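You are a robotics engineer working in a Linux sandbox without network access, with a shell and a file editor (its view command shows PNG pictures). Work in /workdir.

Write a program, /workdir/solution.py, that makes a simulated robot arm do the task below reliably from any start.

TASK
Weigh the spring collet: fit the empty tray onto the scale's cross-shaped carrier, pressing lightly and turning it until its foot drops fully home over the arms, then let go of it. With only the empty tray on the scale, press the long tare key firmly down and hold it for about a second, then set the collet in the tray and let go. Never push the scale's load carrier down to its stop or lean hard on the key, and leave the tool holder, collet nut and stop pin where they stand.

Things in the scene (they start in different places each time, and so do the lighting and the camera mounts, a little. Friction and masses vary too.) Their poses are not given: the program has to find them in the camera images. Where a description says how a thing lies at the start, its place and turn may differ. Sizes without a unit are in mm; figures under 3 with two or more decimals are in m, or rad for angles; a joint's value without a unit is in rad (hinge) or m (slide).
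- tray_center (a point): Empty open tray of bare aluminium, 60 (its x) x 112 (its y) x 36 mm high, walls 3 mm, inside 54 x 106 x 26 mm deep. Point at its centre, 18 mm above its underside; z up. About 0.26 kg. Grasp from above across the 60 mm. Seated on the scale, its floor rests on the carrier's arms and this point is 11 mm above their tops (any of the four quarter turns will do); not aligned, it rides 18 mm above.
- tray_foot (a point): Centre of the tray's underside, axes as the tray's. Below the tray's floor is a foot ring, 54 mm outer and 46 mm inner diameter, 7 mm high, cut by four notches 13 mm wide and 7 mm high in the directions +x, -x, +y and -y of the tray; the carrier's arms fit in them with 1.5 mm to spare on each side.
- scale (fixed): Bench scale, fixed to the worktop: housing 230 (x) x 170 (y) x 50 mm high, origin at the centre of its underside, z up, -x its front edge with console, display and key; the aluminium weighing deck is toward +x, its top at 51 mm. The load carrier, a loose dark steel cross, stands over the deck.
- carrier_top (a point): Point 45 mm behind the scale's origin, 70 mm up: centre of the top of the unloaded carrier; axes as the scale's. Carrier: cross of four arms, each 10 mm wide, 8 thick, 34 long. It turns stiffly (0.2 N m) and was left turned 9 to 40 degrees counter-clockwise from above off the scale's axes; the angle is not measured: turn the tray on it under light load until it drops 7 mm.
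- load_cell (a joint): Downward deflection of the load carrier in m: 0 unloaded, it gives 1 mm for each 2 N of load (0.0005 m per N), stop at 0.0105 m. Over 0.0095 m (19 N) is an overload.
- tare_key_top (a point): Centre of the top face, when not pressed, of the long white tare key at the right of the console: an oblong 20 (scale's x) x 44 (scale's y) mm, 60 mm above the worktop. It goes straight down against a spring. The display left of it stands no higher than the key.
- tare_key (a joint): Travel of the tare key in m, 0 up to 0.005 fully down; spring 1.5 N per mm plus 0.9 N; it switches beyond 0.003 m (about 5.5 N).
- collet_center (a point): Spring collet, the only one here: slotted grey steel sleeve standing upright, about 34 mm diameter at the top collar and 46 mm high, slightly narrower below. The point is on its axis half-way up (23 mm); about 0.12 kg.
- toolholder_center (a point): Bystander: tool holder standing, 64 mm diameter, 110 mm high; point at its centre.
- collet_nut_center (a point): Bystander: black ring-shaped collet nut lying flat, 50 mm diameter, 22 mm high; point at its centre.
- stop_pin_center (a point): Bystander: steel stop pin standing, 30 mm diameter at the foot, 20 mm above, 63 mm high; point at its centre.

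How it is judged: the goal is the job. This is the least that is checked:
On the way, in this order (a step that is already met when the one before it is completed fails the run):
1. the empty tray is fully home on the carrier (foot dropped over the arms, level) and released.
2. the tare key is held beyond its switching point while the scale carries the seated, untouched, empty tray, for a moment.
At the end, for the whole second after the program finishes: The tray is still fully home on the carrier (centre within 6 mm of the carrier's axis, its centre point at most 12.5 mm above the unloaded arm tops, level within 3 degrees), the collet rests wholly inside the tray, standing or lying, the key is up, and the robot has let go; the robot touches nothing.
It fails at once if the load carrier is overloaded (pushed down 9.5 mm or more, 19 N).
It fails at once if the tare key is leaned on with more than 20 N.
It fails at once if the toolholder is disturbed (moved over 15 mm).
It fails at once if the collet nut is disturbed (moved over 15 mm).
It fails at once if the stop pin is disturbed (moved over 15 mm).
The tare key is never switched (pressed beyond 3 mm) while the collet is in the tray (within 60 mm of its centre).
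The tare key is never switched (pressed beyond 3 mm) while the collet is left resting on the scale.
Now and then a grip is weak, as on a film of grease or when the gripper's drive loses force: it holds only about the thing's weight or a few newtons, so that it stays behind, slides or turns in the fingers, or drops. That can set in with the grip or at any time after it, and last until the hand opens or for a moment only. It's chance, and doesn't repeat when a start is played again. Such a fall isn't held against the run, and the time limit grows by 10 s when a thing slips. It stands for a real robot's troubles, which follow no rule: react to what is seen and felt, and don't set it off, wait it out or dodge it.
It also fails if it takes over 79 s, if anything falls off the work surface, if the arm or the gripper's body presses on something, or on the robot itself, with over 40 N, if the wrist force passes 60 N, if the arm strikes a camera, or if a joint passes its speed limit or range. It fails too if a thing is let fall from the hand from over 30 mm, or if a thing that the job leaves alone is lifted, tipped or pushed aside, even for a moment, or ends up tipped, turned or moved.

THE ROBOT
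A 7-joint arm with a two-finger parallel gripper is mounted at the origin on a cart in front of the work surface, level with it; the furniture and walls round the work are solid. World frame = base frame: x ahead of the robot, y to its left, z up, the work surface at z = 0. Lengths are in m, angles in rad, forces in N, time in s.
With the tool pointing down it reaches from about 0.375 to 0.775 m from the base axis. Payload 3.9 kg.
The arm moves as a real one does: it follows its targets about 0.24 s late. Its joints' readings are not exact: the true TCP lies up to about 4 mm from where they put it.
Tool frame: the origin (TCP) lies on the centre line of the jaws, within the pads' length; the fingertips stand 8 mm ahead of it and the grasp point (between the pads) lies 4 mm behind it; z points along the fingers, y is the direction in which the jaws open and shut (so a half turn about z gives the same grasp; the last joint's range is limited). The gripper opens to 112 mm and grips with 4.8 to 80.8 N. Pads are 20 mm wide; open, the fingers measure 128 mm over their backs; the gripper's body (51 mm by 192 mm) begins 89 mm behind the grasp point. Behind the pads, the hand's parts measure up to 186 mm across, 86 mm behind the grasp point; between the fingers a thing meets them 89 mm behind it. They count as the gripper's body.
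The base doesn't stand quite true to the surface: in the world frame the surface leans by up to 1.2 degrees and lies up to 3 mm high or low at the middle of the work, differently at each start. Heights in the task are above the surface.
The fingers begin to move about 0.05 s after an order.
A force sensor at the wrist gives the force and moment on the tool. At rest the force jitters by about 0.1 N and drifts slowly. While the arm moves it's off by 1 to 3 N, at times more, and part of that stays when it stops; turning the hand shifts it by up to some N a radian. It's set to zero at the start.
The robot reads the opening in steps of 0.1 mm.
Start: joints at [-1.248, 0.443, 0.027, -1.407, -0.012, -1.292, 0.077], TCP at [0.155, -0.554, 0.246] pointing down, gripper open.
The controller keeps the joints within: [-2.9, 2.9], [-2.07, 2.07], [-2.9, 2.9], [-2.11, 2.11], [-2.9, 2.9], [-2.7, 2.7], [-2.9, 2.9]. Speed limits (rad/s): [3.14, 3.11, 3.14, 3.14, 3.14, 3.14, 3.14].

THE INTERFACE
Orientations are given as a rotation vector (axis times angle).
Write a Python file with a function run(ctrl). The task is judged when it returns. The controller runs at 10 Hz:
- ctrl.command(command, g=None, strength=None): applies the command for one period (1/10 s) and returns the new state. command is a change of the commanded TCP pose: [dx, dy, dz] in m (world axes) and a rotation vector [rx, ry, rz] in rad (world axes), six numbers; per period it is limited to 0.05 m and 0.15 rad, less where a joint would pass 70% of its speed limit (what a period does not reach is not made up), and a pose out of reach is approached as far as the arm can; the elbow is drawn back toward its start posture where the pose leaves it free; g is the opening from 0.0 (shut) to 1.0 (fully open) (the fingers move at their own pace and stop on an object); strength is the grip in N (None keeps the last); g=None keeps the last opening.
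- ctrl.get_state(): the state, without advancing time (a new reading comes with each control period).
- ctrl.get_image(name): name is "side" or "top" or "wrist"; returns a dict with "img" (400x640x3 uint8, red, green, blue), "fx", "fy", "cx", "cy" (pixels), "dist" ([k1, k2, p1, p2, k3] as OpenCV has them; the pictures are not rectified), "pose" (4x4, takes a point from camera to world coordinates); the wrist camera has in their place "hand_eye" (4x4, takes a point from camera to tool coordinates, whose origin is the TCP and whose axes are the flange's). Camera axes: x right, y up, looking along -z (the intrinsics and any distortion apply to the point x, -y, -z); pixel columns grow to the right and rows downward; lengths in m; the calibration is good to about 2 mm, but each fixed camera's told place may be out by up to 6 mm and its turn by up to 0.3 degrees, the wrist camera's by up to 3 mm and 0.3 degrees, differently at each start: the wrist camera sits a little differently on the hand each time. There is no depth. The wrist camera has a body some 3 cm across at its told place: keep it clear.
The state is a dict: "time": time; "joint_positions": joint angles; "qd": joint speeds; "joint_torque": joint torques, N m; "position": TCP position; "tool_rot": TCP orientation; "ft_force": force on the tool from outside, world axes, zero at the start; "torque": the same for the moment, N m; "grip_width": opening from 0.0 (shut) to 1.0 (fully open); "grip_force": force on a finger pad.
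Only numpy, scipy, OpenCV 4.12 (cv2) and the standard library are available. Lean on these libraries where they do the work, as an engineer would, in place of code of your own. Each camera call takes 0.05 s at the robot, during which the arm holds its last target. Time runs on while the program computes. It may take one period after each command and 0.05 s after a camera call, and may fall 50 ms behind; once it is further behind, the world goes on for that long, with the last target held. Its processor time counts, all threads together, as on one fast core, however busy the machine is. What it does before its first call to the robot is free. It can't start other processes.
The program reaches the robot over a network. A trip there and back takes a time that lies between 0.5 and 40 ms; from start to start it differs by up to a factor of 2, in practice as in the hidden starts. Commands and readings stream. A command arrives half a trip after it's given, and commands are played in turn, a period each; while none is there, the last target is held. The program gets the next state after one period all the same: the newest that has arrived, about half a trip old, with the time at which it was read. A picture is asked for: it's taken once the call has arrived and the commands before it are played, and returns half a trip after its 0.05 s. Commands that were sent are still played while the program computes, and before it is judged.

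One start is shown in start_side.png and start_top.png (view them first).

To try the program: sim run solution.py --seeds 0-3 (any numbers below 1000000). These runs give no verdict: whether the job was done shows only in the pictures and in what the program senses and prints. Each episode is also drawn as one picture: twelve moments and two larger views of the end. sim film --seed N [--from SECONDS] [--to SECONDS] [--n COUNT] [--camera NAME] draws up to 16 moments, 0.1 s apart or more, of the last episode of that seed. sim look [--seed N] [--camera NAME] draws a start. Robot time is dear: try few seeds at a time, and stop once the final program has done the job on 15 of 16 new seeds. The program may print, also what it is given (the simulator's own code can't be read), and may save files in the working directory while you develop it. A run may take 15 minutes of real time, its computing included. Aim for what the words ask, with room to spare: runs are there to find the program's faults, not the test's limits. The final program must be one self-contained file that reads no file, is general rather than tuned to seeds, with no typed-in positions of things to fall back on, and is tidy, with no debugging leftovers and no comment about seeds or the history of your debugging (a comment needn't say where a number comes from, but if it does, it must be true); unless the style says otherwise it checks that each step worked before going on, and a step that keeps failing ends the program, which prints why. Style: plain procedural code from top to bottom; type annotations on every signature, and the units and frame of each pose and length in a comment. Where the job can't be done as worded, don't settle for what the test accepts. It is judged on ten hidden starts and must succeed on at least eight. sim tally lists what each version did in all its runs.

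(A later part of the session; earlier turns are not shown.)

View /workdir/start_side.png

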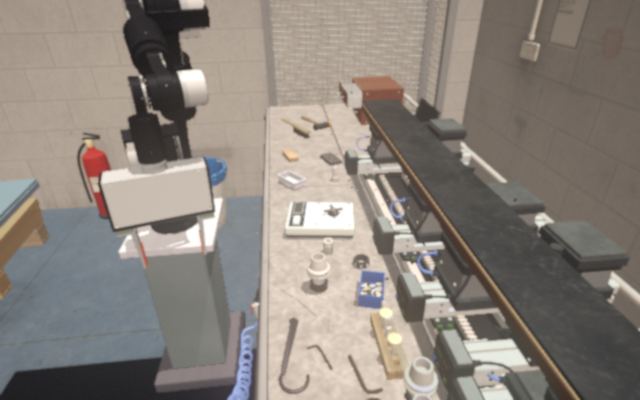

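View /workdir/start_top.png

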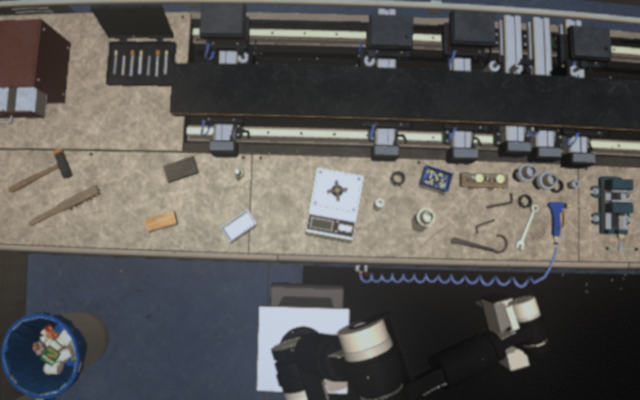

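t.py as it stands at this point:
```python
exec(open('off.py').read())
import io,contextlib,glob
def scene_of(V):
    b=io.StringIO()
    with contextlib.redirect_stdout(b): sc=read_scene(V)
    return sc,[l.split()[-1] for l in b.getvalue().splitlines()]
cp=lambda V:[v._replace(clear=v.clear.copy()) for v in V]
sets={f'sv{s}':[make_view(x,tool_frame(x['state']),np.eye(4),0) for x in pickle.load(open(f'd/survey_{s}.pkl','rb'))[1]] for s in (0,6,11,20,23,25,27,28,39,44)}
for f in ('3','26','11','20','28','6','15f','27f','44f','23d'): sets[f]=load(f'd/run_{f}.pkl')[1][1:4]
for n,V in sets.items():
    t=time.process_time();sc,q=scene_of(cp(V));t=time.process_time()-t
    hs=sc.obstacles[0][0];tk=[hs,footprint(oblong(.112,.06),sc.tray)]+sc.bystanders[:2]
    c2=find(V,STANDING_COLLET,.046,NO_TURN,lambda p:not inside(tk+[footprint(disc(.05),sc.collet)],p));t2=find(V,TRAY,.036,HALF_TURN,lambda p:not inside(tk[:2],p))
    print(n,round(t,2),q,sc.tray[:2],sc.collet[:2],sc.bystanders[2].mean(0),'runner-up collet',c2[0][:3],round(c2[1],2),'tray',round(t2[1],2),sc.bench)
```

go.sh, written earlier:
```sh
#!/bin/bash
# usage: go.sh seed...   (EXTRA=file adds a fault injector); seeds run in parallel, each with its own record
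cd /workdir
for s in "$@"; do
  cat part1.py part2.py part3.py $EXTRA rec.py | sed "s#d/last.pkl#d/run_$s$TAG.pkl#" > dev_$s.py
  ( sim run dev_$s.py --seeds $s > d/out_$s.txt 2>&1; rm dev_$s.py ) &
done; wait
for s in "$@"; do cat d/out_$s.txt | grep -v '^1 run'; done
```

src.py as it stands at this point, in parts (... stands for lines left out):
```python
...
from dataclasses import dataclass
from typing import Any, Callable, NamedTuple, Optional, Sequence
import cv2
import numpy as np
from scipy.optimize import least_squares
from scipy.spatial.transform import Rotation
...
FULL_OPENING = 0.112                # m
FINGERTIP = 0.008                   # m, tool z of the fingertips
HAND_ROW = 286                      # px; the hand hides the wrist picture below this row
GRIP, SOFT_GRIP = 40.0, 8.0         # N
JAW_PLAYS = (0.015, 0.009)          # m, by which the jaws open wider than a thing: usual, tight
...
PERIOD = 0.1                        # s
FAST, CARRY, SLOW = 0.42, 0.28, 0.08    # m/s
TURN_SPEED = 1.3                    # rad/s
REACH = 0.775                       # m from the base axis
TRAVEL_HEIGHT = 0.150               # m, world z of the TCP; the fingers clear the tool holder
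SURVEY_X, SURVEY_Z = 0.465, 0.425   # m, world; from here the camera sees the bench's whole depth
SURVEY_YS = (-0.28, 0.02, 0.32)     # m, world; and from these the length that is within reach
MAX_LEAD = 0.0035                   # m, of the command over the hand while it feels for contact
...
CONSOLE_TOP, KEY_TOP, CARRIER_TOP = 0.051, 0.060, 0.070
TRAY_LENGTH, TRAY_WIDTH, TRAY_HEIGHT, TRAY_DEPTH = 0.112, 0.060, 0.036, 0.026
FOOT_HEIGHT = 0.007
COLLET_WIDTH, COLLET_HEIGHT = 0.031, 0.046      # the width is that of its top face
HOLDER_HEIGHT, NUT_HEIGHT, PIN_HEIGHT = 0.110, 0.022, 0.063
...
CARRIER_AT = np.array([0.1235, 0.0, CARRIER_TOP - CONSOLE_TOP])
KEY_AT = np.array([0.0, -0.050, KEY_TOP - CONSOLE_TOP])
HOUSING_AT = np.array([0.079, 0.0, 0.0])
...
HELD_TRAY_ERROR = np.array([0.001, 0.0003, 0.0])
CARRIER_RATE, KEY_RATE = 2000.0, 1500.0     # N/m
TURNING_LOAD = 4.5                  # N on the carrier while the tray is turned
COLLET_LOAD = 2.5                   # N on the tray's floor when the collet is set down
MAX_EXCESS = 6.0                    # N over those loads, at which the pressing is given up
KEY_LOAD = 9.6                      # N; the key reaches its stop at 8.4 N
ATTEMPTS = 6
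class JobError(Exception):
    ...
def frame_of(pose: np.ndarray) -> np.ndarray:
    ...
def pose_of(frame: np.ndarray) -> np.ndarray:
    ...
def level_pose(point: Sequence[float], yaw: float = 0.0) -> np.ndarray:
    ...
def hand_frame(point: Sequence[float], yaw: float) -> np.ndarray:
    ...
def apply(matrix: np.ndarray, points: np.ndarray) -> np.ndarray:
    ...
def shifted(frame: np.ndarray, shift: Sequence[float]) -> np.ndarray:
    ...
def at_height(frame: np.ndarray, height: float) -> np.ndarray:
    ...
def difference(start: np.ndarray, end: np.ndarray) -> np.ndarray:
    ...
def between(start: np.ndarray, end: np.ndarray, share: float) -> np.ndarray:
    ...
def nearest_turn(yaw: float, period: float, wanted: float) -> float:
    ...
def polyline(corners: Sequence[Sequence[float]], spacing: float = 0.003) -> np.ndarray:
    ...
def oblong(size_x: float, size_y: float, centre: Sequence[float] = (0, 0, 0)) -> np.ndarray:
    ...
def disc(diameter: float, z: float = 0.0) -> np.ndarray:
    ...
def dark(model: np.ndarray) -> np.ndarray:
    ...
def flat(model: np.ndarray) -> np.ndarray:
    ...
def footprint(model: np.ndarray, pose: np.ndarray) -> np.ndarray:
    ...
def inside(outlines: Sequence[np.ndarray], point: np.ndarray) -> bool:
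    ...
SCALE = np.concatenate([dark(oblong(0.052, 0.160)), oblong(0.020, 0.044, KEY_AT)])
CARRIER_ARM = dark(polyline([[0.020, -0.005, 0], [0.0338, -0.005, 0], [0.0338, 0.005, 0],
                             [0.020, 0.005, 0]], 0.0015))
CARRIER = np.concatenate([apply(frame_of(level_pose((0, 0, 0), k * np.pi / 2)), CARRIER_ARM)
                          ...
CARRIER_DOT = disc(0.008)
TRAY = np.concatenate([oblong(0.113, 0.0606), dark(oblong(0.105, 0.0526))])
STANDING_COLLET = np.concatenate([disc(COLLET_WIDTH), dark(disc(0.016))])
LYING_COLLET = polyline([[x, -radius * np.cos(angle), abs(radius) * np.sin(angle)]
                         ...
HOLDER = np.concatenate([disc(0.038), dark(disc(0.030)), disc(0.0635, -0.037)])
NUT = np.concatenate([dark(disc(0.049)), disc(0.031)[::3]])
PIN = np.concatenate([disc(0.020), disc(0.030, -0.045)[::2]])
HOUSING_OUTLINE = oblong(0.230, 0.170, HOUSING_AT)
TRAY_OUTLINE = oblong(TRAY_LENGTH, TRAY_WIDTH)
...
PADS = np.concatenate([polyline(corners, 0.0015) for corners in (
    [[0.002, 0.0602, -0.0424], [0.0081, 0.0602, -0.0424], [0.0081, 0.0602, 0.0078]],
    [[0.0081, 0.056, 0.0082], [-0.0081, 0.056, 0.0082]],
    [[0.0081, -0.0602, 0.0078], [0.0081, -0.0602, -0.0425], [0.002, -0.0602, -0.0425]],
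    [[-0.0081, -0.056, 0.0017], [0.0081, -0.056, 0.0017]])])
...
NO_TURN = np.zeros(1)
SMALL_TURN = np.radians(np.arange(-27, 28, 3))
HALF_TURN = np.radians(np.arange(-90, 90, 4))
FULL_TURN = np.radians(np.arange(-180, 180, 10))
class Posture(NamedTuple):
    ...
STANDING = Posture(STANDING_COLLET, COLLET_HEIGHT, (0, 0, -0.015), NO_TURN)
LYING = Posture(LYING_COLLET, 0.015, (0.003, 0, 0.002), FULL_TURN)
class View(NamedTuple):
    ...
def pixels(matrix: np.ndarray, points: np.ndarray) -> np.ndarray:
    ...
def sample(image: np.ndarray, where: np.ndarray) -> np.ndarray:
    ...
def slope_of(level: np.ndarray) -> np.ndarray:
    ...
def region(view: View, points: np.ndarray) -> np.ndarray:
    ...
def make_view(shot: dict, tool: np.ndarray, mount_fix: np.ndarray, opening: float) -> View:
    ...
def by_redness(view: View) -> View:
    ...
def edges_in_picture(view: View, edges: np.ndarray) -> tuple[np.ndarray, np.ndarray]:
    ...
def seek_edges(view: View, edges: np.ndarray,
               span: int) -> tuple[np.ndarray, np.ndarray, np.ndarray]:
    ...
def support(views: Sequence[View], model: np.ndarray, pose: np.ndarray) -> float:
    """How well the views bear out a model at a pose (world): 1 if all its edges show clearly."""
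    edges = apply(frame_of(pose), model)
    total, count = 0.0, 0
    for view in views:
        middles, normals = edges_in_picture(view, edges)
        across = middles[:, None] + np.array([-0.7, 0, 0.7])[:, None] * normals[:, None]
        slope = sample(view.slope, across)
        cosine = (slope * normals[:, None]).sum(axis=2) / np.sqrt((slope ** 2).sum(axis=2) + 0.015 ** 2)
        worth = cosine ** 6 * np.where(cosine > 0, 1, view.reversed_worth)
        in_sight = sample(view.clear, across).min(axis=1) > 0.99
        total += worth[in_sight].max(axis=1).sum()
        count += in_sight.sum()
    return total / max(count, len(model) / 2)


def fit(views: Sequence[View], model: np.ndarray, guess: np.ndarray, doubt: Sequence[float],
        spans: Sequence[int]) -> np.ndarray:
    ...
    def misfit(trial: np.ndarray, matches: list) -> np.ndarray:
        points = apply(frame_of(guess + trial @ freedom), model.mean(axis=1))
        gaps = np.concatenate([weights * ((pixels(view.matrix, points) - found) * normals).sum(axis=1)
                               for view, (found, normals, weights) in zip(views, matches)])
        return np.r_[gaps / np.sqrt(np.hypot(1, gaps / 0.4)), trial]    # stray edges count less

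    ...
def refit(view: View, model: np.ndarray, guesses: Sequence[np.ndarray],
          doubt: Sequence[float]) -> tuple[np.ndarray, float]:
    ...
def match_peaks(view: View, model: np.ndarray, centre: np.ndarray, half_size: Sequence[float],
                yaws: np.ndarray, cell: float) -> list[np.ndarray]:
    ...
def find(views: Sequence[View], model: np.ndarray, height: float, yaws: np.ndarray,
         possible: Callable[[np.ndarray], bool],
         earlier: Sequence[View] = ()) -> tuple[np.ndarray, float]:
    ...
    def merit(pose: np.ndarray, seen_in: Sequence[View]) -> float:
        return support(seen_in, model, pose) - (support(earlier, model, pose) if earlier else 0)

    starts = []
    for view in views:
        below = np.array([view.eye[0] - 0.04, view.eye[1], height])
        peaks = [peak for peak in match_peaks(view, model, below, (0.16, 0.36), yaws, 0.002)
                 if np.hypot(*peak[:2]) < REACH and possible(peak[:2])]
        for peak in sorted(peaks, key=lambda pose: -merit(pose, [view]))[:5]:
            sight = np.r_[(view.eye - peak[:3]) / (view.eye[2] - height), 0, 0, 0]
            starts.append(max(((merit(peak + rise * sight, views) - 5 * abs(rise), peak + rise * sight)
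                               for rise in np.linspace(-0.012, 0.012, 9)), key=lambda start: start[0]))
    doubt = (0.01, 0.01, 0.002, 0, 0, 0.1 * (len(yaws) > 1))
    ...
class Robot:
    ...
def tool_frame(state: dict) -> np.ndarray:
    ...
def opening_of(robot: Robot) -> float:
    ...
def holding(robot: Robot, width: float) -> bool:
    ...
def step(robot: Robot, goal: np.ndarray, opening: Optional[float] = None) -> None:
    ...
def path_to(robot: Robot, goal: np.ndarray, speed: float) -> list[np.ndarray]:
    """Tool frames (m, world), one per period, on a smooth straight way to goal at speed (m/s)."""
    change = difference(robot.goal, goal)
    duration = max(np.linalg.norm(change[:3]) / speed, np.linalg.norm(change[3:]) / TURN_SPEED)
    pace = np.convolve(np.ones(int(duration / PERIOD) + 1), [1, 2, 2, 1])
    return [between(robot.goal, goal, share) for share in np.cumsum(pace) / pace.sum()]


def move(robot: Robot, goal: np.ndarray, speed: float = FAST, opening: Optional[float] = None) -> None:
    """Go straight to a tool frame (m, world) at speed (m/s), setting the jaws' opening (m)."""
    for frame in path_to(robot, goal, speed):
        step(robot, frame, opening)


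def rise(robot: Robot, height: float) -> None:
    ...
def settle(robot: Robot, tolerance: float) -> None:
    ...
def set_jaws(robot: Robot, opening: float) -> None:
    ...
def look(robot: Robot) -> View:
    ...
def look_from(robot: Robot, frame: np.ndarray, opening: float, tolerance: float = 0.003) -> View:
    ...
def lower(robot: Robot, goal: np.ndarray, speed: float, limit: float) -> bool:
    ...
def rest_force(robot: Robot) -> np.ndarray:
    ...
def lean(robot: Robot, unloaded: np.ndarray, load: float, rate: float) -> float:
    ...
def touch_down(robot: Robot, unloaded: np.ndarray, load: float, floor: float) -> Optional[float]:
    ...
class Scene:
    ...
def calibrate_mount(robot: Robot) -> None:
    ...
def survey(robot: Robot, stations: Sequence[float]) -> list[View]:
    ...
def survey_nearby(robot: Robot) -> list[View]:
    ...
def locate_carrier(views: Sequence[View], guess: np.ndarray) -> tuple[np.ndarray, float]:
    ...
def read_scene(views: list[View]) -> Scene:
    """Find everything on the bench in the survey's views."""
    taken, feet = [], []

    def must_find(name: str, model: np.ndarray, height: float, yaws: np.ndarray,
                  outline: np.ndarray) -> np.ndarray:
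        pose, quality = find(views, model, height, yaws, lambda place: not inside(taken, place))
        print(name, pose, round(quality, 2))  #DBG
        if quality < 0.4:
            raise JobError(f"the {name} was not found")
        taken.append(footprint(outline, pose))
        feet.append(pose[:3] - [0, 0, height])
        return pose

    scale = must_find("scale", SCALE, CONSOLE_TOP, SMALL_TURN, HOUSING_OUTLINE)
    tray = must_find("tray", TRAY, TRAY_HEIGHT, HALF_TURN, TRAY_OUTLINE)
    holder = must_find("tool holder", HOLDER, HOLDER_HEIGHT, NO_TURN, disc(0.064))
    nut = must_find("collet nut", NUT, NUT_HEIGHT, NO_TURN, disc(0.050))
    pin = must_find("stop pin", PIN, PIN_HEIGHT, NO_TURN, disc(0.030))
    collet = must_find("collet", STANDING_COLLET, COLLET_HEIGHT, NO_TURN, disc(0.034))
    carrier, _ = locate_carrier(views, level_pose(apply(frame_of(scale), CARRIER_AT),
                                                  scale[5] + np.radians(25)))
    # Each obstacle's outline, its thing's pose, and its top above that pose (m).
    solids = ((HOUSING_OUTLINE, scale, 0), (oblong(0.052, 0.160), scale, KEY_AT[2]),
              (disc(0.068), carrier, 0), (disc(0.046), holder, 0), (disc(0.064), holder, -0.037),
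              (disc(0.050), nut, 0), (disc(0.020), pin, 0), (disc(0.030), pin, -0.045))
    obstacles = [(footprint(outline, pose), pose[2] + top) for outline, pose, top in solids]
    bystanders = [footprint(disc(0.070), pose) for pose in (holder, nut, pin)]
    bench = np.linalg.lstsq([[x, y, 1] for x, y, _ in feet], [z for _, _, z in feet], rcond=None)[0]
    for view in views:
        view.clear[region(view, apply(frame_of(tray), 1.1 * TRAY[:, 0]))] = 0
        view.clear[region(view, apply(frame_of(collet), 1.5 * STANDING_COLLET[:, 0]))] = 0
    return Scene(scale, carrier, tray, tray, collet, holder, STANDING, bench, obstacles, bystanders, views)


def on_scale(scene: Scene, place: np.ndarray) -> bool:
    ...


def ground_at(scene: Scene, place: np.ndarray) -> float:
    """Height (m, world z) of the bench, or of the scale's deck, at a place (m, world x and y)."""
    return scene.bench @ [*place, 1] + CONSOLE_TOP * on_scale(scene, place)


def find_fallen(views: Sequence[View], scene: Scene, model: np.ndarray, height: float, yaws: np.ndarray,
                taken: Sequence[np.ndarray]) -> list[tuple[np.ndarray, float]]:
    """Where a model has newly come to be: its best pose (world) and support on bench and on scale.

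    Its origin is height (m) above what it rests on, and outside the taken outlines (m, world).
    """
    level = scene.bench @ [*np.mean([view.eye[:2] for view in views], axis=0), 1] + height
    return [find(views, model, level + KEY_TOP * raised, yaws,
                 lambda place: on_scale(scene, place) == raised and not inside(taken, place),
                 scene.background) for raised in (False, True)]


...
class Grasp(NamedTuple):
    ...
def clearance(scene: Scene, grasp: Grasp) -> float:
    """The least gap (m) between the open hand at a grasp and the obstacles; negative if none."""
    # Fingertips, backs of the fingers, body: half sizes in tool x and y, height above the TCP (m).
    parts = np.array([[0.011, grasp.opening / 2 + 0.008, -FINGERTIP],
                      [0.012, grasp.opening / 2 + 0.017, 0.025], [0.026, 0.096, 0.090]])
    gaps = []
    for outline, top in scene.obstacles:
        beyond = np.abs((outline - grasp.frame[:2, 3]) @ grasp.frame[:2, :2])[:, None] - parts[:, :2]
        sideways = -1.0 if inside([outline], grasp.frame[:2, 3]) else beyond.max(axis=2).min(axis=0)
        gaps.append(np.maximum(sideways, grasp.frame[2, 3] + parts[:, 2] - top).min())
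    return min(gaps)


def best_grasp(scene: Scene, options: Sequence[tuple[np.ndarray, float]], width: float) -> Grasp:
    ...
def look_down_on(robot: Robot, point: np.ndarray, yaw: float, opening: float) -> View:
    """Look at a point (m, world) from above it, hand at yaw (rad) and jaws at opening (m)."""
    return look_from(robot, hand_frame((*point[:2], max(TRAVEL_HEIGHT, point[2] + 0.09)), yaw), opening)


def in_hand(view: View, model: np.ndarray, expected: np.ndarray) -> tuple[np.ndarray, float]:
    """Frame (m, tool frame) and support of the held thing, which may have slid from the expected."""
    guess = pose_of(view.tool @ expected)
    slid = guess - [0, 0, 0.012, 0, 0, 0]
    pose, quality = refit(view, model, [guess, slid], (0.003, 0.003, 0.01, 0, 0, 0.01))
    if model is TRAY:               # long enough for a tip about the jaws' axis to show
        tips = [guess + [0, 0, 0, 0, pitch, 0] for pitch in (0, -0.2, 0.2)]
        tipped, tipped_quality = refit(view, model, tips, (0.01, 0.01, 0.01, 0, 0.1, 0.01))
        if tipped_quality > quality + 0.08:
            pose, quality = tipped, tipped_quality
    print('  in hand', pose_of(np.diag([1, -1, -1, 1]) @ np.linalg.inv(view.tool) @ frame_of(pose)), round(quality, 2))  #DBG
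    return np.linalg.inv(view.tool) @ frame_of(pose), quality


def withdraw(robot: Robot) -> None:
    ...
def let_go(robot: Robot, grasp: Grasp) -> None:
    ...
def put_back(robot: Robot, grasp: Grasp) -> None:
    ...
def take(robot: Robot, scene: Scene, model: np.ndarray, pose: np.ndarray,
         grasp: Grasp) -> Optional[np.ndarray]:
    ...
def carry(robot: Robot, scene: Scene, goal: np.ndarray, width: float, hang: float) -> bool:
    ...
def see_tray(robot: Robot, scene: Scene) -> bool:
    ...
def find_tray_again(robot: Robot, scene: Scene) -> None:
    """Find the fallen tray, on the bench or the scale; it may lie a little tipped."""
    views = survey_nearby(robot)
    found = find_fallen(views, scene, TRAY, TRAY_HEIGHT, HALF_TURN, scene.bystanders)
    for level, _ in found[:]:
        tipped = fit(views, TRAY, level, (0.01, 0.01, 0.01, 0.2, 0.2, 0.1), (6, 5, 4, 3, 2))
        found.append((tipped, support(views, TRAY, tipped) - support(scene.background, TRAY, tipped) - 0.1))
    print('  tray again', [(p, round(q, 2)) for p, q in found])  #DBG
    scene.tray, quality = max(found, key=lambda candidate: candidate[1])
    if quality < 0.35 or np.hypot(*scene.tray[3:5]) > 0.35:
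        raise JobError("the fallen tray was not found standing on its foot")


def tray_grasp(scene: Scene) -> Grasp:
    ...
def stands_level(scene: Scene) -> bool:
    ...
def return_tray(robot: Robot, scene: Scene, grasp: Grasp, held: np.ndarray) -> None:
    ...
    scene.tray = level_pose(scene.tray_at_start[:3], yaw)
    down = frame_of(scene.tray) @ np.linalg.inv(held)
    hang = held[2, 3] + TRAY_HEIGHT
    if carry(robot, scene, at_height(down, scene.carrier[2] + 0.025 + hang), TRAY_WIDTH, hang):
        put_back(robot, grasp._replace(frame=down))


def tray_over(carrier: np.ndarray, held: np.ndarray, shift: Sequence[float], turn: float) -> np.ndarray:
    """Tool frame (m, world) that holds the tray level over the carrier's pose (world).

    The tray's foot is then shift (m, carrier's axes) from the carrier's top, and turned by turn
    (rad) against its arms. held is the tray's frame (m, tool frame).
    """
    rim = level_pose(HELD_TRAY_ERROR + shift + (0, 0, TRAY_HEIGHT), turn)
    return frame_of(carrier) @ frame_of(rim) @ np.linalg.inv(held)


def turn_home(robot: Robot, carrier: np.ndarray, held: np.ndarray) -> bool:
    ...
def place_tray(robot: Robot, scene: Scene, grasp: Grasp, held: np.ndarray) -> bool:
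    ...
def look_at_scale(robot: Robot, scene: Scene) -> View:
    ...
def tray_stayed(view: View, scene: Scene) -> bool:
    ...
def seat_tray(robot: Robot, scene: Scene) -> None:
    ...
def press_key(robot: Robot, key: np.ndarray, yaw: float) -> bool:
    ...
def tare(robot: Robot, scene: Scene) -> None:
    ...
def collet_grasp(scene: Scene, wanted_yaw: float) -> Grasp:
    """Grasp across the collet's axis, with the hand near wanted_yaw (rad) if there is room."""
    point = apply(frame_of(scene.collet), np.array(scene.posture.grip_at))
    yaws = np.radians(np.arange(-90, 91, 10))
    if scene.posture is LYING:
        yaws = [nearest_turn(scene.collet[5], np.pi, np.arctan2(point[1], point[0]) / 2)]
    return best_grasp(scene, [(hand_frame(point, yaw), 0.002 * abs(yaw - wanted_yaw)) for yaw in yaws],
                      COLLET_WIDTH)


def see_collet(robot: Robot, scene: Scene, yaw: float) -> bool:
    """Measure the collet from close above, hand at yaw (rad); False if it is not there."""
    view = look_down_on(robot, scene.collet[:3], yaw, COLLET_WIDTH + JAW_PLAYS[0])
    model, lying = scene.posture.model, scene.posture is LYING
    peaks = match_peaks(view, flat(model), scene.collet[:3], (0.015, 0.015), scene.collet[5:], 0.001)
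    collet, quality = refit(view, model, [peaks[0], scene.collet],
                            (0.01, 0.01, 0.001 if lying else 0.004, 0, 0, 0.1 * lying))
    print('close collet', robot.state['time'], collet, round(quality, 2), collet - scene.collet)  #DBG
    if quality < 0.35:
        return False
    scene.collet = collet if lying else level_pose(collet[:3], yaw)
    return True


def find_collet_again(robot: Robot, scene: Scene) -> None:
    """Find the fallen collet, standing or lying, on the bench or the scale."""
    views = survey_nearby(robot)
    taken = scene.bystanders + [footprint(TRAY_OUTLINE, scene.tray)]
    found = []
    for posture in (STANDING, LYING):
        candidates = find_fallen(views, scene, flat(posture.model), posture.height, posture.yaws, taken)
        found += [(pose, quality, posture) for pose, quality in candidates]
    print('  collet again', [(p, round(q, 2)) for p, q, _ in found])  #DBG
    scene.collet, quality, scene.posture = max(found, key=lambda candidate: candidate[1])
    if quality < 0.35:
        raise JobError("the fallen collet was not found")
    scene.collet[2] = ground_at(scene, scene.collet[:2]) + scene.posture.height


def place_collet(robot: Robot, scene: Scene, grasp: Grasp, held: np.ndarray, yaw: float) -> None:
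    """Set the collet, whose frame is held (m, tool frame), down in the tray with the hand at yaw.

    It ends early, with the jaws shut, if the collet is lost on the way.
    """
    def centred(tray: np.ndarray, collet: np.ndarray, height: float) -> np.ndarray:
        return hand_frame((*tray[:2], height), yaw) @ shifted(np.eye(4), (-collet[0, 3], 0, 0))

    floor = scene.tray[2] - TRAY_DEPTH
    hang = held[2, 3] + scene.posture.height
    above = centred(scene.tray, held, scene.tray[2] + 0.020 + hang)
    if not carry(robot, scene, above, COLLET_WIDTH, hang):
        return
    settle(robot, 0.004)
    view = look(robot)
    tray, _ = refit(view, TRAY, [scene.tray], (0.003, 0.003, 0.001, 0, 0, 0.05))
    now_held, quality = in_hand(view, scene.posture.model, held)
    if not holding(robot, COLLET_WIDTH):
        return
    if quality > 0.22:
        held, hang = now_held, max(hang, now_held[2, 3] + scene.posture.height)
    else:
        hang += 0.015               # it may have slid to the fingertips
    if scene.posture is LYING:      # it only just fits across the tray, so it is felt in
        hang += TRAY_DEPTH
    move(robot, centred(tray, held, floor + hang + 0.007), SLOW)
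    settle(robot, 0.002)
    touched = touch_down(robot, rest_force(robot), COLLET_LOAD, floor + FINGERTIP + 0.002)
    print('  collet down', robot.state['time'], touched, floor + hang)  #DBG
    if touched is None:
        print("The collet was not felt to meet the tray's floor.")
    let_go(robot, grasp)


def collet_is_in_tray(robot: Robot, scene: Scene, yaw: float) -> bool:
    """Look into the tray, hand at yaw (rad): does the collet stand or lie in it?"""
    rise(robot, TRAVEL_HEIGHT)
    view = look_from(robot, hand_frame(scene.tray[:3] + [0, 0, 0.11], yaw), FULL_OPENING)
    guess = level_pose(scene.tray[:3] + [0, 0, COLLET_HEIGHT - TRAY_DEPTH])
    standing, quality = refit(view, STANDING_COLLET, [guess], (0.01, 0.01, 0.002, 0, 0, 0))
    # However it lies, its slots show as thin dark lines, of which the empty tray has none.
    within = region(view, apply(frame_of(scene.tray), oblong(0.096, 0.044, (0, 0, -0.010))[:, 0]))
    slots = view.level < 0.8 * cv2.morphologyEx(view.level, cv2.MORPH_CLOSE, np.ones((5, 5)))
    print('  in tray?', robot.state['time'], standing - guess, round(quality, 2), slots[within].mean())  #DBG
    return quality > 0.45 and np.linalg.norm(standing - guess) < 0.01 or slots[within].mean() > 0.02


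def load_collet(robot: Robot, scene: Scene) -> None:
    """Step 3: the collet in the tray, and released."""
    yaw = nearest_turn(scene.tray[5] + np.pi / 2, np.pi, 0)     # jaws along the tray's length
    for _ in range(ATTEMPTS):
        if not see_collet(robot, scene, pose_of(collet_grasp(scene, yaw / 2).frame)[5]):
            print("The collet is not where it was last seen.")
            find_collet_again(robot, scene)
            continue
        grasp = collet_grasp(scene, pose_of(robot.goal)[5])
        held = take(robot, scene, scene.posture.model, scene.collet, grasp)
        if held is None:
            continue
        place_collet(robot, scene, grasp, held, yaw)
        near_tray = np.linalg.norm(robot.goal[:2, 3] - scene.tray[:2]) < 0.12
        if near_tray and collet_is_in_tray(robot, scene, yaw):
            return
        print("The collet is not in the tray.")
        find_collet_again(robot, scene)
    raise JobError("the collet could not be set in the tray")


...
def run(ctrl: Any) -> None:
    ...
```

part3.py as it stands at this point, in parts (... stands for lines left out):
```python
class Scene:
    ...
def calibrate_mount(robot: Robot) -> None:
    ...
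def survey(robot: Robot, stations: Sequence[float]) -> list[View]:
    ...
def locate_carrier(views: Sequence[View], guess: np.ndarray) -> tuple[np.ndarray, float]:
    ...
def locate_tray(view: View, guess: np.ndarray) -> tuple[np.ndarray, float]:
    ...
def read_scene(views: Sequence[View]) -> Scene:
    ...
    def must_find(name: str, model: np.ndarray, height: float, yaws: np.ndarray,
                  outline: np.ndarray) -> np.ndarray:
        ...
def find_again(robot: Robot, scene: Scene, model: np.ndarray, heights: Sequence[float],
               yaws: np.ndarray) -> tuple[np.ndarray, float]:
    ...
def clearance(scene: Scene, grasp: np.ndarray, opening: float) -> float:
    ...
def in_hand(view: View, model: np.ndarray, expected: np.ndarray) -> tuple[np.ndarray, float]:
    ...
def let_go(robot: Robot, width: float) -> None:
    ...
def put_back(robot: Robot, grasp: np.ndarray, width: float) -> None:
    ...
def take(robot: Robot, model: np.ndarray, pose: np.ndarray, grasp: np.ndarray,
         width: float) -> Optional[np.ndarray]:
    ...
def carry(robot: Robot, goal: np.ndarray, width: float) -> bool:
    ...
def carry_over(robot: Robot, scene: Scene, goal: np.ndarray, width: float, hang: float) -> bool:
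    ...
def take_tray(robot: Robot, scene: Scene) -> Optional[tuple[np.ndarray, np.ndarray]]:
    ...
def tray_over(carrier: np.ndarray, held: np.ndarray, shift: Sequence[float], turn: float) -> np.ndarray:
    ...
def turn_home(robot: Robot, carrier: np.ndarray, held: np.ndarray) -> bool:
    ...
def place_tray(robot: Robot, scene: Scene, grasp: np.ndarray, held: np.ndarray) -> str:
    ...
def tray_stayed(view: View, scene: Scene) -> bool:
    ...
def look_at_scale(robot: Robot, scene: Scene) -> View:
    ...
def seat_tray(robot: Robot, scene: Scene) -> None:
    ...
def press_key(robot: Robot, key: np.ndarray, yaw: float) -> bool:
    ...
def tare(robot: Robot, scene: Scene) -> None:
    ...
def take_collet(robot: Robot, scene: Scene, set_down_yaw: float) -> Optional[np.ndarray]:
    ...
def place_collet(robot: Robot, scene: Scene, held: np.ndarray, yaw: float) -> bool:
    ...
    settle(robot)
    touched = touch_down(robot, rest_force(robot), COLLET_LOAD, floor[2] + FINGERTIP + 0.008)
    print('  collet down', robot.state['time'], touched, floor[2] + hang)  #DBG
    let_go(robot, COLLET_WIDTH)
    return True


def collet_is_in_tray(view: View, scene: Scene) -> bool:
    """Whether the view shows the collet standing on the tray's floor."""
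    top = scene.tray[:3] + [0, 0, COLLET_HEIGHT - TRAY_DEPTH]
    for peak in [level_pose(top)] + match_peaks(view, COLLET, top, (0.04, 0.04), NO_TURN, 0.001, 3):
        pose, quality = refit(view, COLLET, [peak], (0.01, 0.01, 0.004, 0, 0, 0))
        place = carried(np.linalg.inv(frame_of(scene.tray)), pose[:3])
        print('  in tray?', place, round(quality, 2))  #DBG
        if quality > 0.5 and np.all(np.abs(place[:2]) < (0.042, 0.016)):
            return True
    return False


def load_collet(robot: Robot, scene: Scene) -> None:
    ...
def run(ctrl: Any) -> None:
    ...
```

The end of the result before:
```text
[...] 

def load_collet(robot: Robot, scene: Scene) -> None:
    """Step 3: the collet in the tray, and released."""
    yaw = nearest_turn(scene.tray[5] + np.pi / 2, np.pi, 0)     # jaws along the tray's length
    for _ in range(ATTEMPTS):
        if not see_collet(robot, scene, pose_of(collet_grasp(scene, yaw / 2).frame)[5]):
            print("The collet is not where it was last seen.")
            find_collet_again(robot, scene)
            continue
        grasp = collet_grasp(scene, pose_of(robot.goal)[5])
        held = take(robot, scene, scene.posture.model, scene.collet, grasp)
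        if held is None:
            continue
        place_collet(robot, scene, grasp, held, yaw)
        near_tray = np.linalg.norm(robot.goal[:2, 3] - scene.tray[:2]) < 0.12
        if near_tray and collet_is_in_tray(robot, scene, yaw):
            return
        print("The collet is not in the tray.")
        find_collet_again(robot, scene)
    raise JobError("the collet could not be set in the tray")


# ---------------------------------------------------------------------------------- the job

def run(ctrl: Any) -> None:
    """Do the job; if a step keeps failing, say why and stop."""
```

```bash
cd /workdir && python3 - <<'E'
s=open('src.py').read()
def rep(a,b):
    global s
    assert s.count(a)==1,(s.count(a),a)
    s=s.replace(a,b)
rep('''        cosine = (slope * normals[:, None]).sum(axis=2) / np.sqrt((slope ** 2).sum(axis=2) + 0.015 ** 2)
''','''        steepness = np.sqrt((slope ** 2).sum(axis=2) + 0.015 ** 2)
        cosine = (slope * normals[:, None]).sum(axis=2) / steepness
''')
rep('''        points = apply(frame_of(guess + trial @ freedom), model.mean(axis=1))
        gaps = np.concatenate([weights * ((pixels(view.matrix, points) - found) * normals).sum(axis=1)
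                               for view, (found, normals, weights) in zip(views, matches)])
''','''        """Gaps (px) to the matched edges, then the trial change itself (in units of the doubt)."""
        points = apply(frame_of(guess + trial @ freedom), model.mean(axis=1))
        gaps = np.concatenate([
            weights * ((pixels(view.matrix, points) - found) * normals).sum(axis=1)
            for view, (found, normals, weights) in zip(views, matches)])
''')
rep('''        return support(seen_in, model, pose) - (support(earlier, model, pose) if earlier else 0)
''','''        """Support for a pose (world), less that which it had earlier."""
        return support(seen_in, model, pose) - support(earlier, model, pose)
''')
rep('''            starts.append(max(((merit(peak + rise * sight, views) - 5 * abs(rise), peak + rise * sight)
                               for rise in np.linspace(-0.012, 0.012, 9)), key=lambda start: start[0]))
''','''            lifts = np.linspace(-0.012, 0.012, 9)       # m, world z, along the line of sight
            merits = [merit(peak + lift * sight, views) - 5 * abs(lift) for lift in lifts]
            starts.append((max(merits), peak + lifts[np.argmax(merits)] * sight))
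''')
rep('''def move(robot: Robot, goal: np.ndarray, speed: float = FAST, opening: Optional[float] = None) -> None:''','''def move(robot: Robot, goal: np.ndarray, speed: float = FAST,
         opening: Optional[float] = None) -> None:''')
rep('''                  outline: np.ndarray) -> np.ndarray:
''','''                  outline: np.ndarray) -> np.ndarray:
        """Pose (world) of a model height (m) above the bench; its outline's place is then taken."""
''')
rep('''    return Scene(scale, carrier, tray, tray, collet, holder, STANDING, bench, obstacles, bystanders, views)''','''    return Scene(scale, carrier, tray, tray, collet, holder, STANDING, bench, obstacles, bystanders,
                 views)''')
rep('''def find_fallen(views: Sequence[View], scene: Scene, model: np.ndarray, height: float, yaws: np.ndarray,
                taken: Sequence[np.ndarray])''','''def find_fallen(views: Sequence[View], scene: Scene, model: np.ndarray, height: float,
                yaws: np.ndarray, taken: Sequence[np.ndarray])''')
rep('''    Its origin is height (m) above what it rests on, and outside the taken outlines (m, world).
''','''    Its origin is height (m) above what it rests on, and outside the taken outlines (m, world).
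    On the scale it is sought about the key's height, which lies between the deck and the carrier.
''')
rep('''        beyond = np.abs((outline - grasp.frame[:2, 3]) @ grasp.frame[:2, :2])[:, None] - parts[:, :2]
        sideways = -1.0 if inside([outline], grasp.frame[:2, 3]) else beyond.max(axis=2).min(axis=0)
''','''        beyond = np.abs((outline - place) @ grasp.frame[:2, :2])[:, None] - parts[:, :2]
        sideways = -1.0 if inside([outline], place) else beyond.max(axis=2).min(axis=0)
''')
rep('''    gaps = []
''','''    place, gaps = grasp.frame[:2, 3], []
''')
rep('''    return look_from(robot, hand_frame((*point[:2], max(TRAVEL_HEIGHT, point[2] + 0.09)), yaw), opening)''','''    height = max(TRAVEL_HEIGHT, point[2] + 0.09)
    return look_from(robot, hand_frame((*point[:2], height), yaw), opening)''')
rep('''"""Frame (m, tool frame) and support of the held thing, which may have slid from the expected."""''','''"""Frame (m, tool frame) and support of the held thing; it may have slid from the expected."""''')
rep('''        found.append((tipped, support(views, TRAY, tipped) - support(scene.background, TRAY, tipped) - 0.1))
''','''        merit = support(views, TRAY, tipped) - support(scene.background, TRAY, tipped)
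        found.append((tipped, merit - 0.1))         # with more freedom, it has to fit better
''')
rep('''def tray_over(carrier: np.ndarray, held: np.ndarray, shift: Sequence[float], turn: float) -> np.ndarray:''','''def tray_over(carrier: np.ndarray, held: np.ndarray, shift: Sequence[float],
              turn: float) -> np.ndarray:''')
rep('''    return best_grasp(scene, [(hand_frame(point, yaw), 0.002 * abs(yaw - wanted_yaw)) for yaw in yaws],
                      COLLET_WIDTH)''','''    options = [(hand_frame(point, yaw), 0.002 * abs(yaw - wanted_yaw)) for yaw in yaws]
    return best_grasp(scene, options, COLLET_WIDTH)''')
rep('''    peaks = match_peaks(view, flat(model), scene.collet[:3], (0.015, 0.015), scene.collet[5:], 0.001)
''','''    point, yaws = scene.collet[:3], scene.collet[5:]
    peaks = match_peaks(view, flat(model), point, (0.015, 0.015), yaws, 0.001)
''')
rep('''        candidates = find_fallen(views, scene, flat(posture.model), posture.height, posture.yaws, taken)
        found += [(pose, quality, posture) for pose, quality in candidates]''','''        seen = find_fallen(views, scene, flat(posture.model), posture.height, posture.yaws, taken)
        found += [(pose, quality, posture) for pose, quality in seen]''')
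rep('''    """Set the collet, whose frame is held (m, tool frame), down in the tray with the hand at yaw.

    It ends early, with the jaws shut, if the collet is lost on the way.
    """
    def centred(tray: np.ndarray, collet: np.ndarray, height: float) -> np.ndarray:
''','''    """Set the collet, whose frame is held (m, tool frame), down in the tray, hand at yaw (rad).

    It ends early, with the jaws shut, if the collet is lost on the way.
    """
    def centred(tray: np.ndarray, collet: np.ndarray, height: float) -> np.ndarray:
        """Tool frame at height (m, world) with the collet (tool frame) over the tray (world)."""
''')
rep('''def collet_is_in_tray(robot: Robot, scene: Scene, yaw: float) -> bool:
    """Look into the tray, hand at yaw (rad): does the collet stand or lie in it?"""
    rise(robot, TRAVEL_HEIGHT)
    view = look_from(robot, hand_frame(scene.tray[:3] + [0, 0, 0.11], yaw), FULL_OPENING)
''','''def collet_is_in_tray(view: View, scene: Scene) -> bool:
    """Whether a view from above shows the collet standing or lying in the tray."""
''')
rep("  in tray?', robot.state['time'],","  in tray?',")
rep('''    return quality > 0.45 and np.linalg.norm(standing - guess) < 0.01 or slots[within].mean() > 0.02''','''    stands = quality > 0.45 and np.linalg.norm(standing - guess) < 0.01
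    return stands or slots[within].mean() > 0.02''')
rep('''        near_tray = np.linalg.norm(robot.goal[:2, 3] - scene.tray[:2]) < 0.12
        if near_tray and collet_is_in_tray(robot, scene, yaw):
            return
''','''        if np.linalg.norm(robot.goal[:2, 3] - scene.tray[:2]) < 0.12:   # else it fell on the way
            rise(robot, TRAVEL_HEIGHT)
            view = look_from(robot, hand_frame(scene.tray[:3] + [0, 0, 0.11], yaw), FULL_OPENING)
            if not tray_stayed(view, scene):
                raise JobError("the tray has been knocked out of its seat")
            if collet_is_in_tray(view, scene):
                return
''')
open('src.py','w').write(s)
E
grep -v '#DBG' src.py > solution.py; awk 'length>100{print FILENAME": "FNR": "length}' solution.py; python3 - <<'E'
import ast,re
s=open('/workdir/solution.py').read();t=ast.parse(s)
for n in ast.walk(t):
    if isinstance(n,ast.FunctionDef):
        if n.returns is None or any(a.annotation is None for a in n.args.args) or not ast.get_docstring(n): print('ann',n.name)
names=[n.id for n in ast.walk(t) if isinstance(n,ast.Name) and isinstance(n.ctx,ast.Store)]+[n.name for n in ast.walk(t) if isinstance(n,(ast.FunctionDef,ast.ClassDef))]
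print([n for n in set(names) if len(re.findall(r'\b'+n+r'\b',s))<2]); print(len(s.splitlines()))
E
python3 t.py | cut -c1-100 | head -5; ./go.sh 71 72 73 74 | grep -v -E '^    (scale|tray|tool holder|collet nut|collet|stop pin) \[|printed:'
```

```text
['run']
1142
sv0 2.25 ['0.96', '0.8', '0.82', '0.72', '0.73', '0.84'] [0.5368 0.3335] [ 0.4794 -0.2012] [0.6003 0
sv6 2.27 ['0.96', '0.68', '0.85', '0.78', '0.66', '0.85'] [ 0.3826 -0.3788] [0.4552 0.3416] [0.5801 
sv11 2.26 ['0.96', '0.88', '0.86', '0.69', '0.77', '0.93'] [ 0.4082 -0.4309] [0.4134 0.3786] [0.6127
sv20 2.22 ['0.96', '0.69', '0.81', '0.7', '0.73', '0.87'] [ 0.4204 -0.3676] [0.472  0.3369] [0.6113 
sv23 2.21 ['0.96', '0.84', '0.81', '0.72', '0.77', '0.93'] [0.4787 0.2316] [ 0.3661 -0.3077] [0.6295
seed 71: ran (46.94 s, 2.1 s of it while the program computed)
  peaks (forces smoothed over 0.04 s; joint_speed as a share of its limit): {'wrist_N': 17.96, 'joint_speed': 0.47}
    close tray 10.5 [ 0.4535 -0.2933  0.0376  0.      0.     -0.6651] 0.86
      clearance 0.0296 0.075
      gripped 13.2 0.059910508474576275 [-0.0003  0.      0.0134 -0.0002  0.001   0.0004]
      in hand [-0.0006  0.0008  0.0122 -0.0002  0.001  -0.0015] 0.74
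      in hand [-0.0007  0.0007  0.0118 -0.0002  0.001  -0.0034] 0.71
      carrier 18.225 [ 0.5789 -0.0627  0.068   0.      0.      0.3093] 0.9 [-0.0005 -0.0011  0.0048  0.      0.      0.0005]
      hover [ 0.1151  0.0082 -0.0467]
      riding 21.725 0.09299647767942161 0.09214625937387025
      drop 24.025 0 0 -2.0 0.006885491096847676
      home? [ 0.0003  0.      0.0007  0.      0.     -0.0283] 0.78
      key 30.4917 0.06558741843560568 0.004867257724479837 8.131268421531797 8 0.06279330180127742
    close collet 33.35 [0.5065 0.3264 0.0382 0.     0.     0.    ] 0.87 [ 0.0001  0.001  -0.004   0.      0.      0.    ]
      clearance 0.0536 0.046
      gripped 36.05 0.031663728813559326 [-0.0002  0.      0.0145 -0.0001  0.0015 -0.0001]
      in hand [-0.      0.0003  0.0116 -0.0001  0.0015 -0.0001] 0.73
      in hand [ 0.0001  0.0003  0.0117 -0.0001  0.0015 -0.0001] 0.7
      collet down 43.575 0.10198235956160456 0.1053843453981029
      home? [ 0.0005 -0.0009  0.0004  0.      0.     -0.0286] 0.65
      in tray? [ 0.0014 -0.0013 -0.0002  0.      0.      0.    ] 0.69 0.04144118484762176
    Done: the collet is in the tray on the tared scale.
seed 71 drawn, picture: /workdir/pics/film_51_71.png
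seed 72: ran (47.73 s, 2.08 s of it while the program computed)
  peaks (forces smoothed over 0.04 s; joint_speed as a share of its limit): {'wrist_N': 15.89, 'joint_speed': 0.39}
    close tray 10.3417 [0.4401 0.3132 0.0364 0.     0.     1.7943] 0.81
      clearance 0.0474 0.075
      gripped 13.0417 0.059910508474576275 [ 0.0009  0.      0.014  -0.0016  0.0007 -0.    ]
      in hand [ 0.0001  0.0008  0.0111 -0.0016  0.0007 -0.0015] 0.68
      in hand [ 0.0003  0.0009  0.0122 -0.0016  0.0007 -0.0018] 0.49
      carrier 18.05 [ 0.596  -0.0538  0.0676  0.      0.      0.3808] 0.92 [-0.0013 -0.0027  0.0034  0.      0.      0.0046]
      hover [ 0.0456 -0.2079  0.0857]
      riding 22.65 0.09368341213235404 0.09136343420988596
      drop 25.25 0 0 -1.0 0.007006283038797592
      home? [ 0.0004  0.0007 -0.      0.      0.     -0.0154] 0.66
      key 31.9083 0.06730155951759148 0.004811734926345658 8.941011986622206 8 0.06529619297384238
    close collet 34.2583 [ 0.4507 -0.3446  0.0449  0.      0.      0.    ] 0.66 [-0.0003 -0.0013  0.0023  0.      0.      0.    ]
      clearance 0.0407 0.046
      gripped 36.9583 0.03132203389830509 [-0.0002  0.      0.0147  0.0002  0.001   0.0001]
      in hand [-0.0009  0.0002  0.0152  0.0002  0.001   0.0001] 0.66
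      in hand [-0.0008  0.0002  0.0155  0.0002  0.001   0.0001] 0.66
      collet down 44.3667 0.0993976553087161 0.10132073455527947
      home? [ 0.0013 -0.0009  0.0011  0.      0.     -0.015 ] 0.69
      in tray? [ 0.0019 -0.0006 -0.0004  0.      0.      0.    ] 0.64 0.03039977790116602
    Done: the collet is in the tray on the tared scale.
seed 72 drawn, picture: /workdir/pics/film_50_72.png
seed 73: ran (47.18 s, 2.14 s of it while the program computed)
  peaks (forces smoothed over 0.04 s; joint_speed as a share of its limit): {'wrist_N': 14.83, 'joint_speed': 0.49}
    close tray 10.5417 [ 0.5734 -0.2785  0.0407  0.      0.     -0.8307] 0.84
      clearance 0.0262 0.075
      gripped 13.2417 0.06002440677966102 [-0.0004  0.      0.0133  0.0003  0.0015  0.0002]
      in hand [-0.0004  0.0007  0.0118  0.0003  0.0015 -0.0007] 0.73
      in hand [-0.0005  0.0008  0.0119  0.0003  0.0015 -0.0031] 0.7
      carrier 18.5583 [0.549  0.0724 0.0721 0.     0.     0.4532] 0.91 [-0.0002 -0.004   0.0014  0.      0.     -0.0051]
      hover [ 0.0046 -0.1666 -0.0725]
      riding 22.1583 0.09676726898607108 0.09617862007483083
      drop 24.5583 0 0 -1.0 0.0066966431971873935
      home? [-0.0009  0.0012  0.0012  0.      0.     -0.0146] 0.77
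      key 30.925 0.0680956244627312 0.004813547230665835 8.090434332211599 8 0.06555293894781263
    close collet 33.6917 [0.3721 0.3858 0.0459 0.     0.     0.    ] 0.85 [-0.0009 -0.0013 -0.0052  0.      0.      0.    ]
      clearance 0.1156 0.046
      gripped 36.3917 0.03177762711864406 [-0.0001  0.      0.0144 -0.0003  0.0013  0.0001]
      in hand [-0.0003  0.0002  0.0109 -0.0003  0.0013  0.0001] 0.75
      in hand [-0.0004  0.0002  0.0105 -0.0003  0.0013  0.0001] 0.73
      collet down 43.8083 0.10727997955489842 0.1106347495167418
      home? [ 0.001  -0.0001  0.0002  0.      0.     -0.0084] 0.68
      in tray? [ 0.0021 -0.001  -0.      0.      0.      0.    ] 0.65 0.031730500419345824
    Done: the collet is in the tray on the tared scale.
seed 73 drawn, picture: /workdir/pics/film_52_73.png
seed 74: ran (45.37 s, 2.03 s of it while the program computed)
  peaks (forces smoothed over 0.04 s; joint_speed as a share of its limit): {'wrist_N': 11.47, 'joint_speed': 0.41}
    close tray 10.2333 [ 0.5837 -0.2189  0.0436  0.      0.     -0.2356] 0.91
      clearance 0.0331 0.075
      gripped 12.9333 0.06002440677966102 [-0.0002  0.      0.0132  0.0001  0.0014 -0.    ]
      in hand [-0.0003  0.0009  0.0118  0.0001  0.0014 -0.0043] 0.72
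      in hand [0.     0.0008 0.0123 0.0001 0.0014 0.0007] 0.61
      carrier 17.55 [0.6066 0.12   0.0683 0.     0.     0.5221] 0.91 [-0.0001 -0.0005 -0.0007  0.      0.     -0.0019]
      hover [-0.192   0.0187 -0.1155]
      riding 20.95 0.0939026039091145 0.09195699756087244
      drop 23.35 0 0 -2.0 0.006934873536890776
      home? [-0.0002 -0.0008  0.0005  0.      0.     -0.0219] 0.7
      key 29.9167 0.06808327354176634 0.004967800182890295 8.806315598725648 8 0.06575911513043163
    close collet 32.575 [0.563  0.3114 0.0424 0.     0.     0.    ] 0.87 [ 0.0014 -0.0002 -0.0024  0.      0.      0.    ]
      clearance 0.0422 0.046
      gripped 35.275 0.031094237288135596 [-0.0002  0.      0.0146  0.0002  0.0013 -0.    ]
      in hand [-0.0011  0.0002  0.0115  0.0002  0.0013 -0.    ] 0.69
      in hand [-0.0012  0.0002  0.0113  0.0002  0.0013 -0.    ] 0.9
      collet down 41.9917 0.10344802028652018 0.10601641470730253
      home? [ 0.0004 -0.0013  0.0007  0.      0.     -0.0222] 0.87
      in tray? [ 0.0009 -0.0013 -0.0011  0.      0.      0.    ] 0.8 0.02851002865329513
    Done: the collet is in the tray on the tared scale.
seed 74 drawn, picture: /workdir/pics/film_53_74.png
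```

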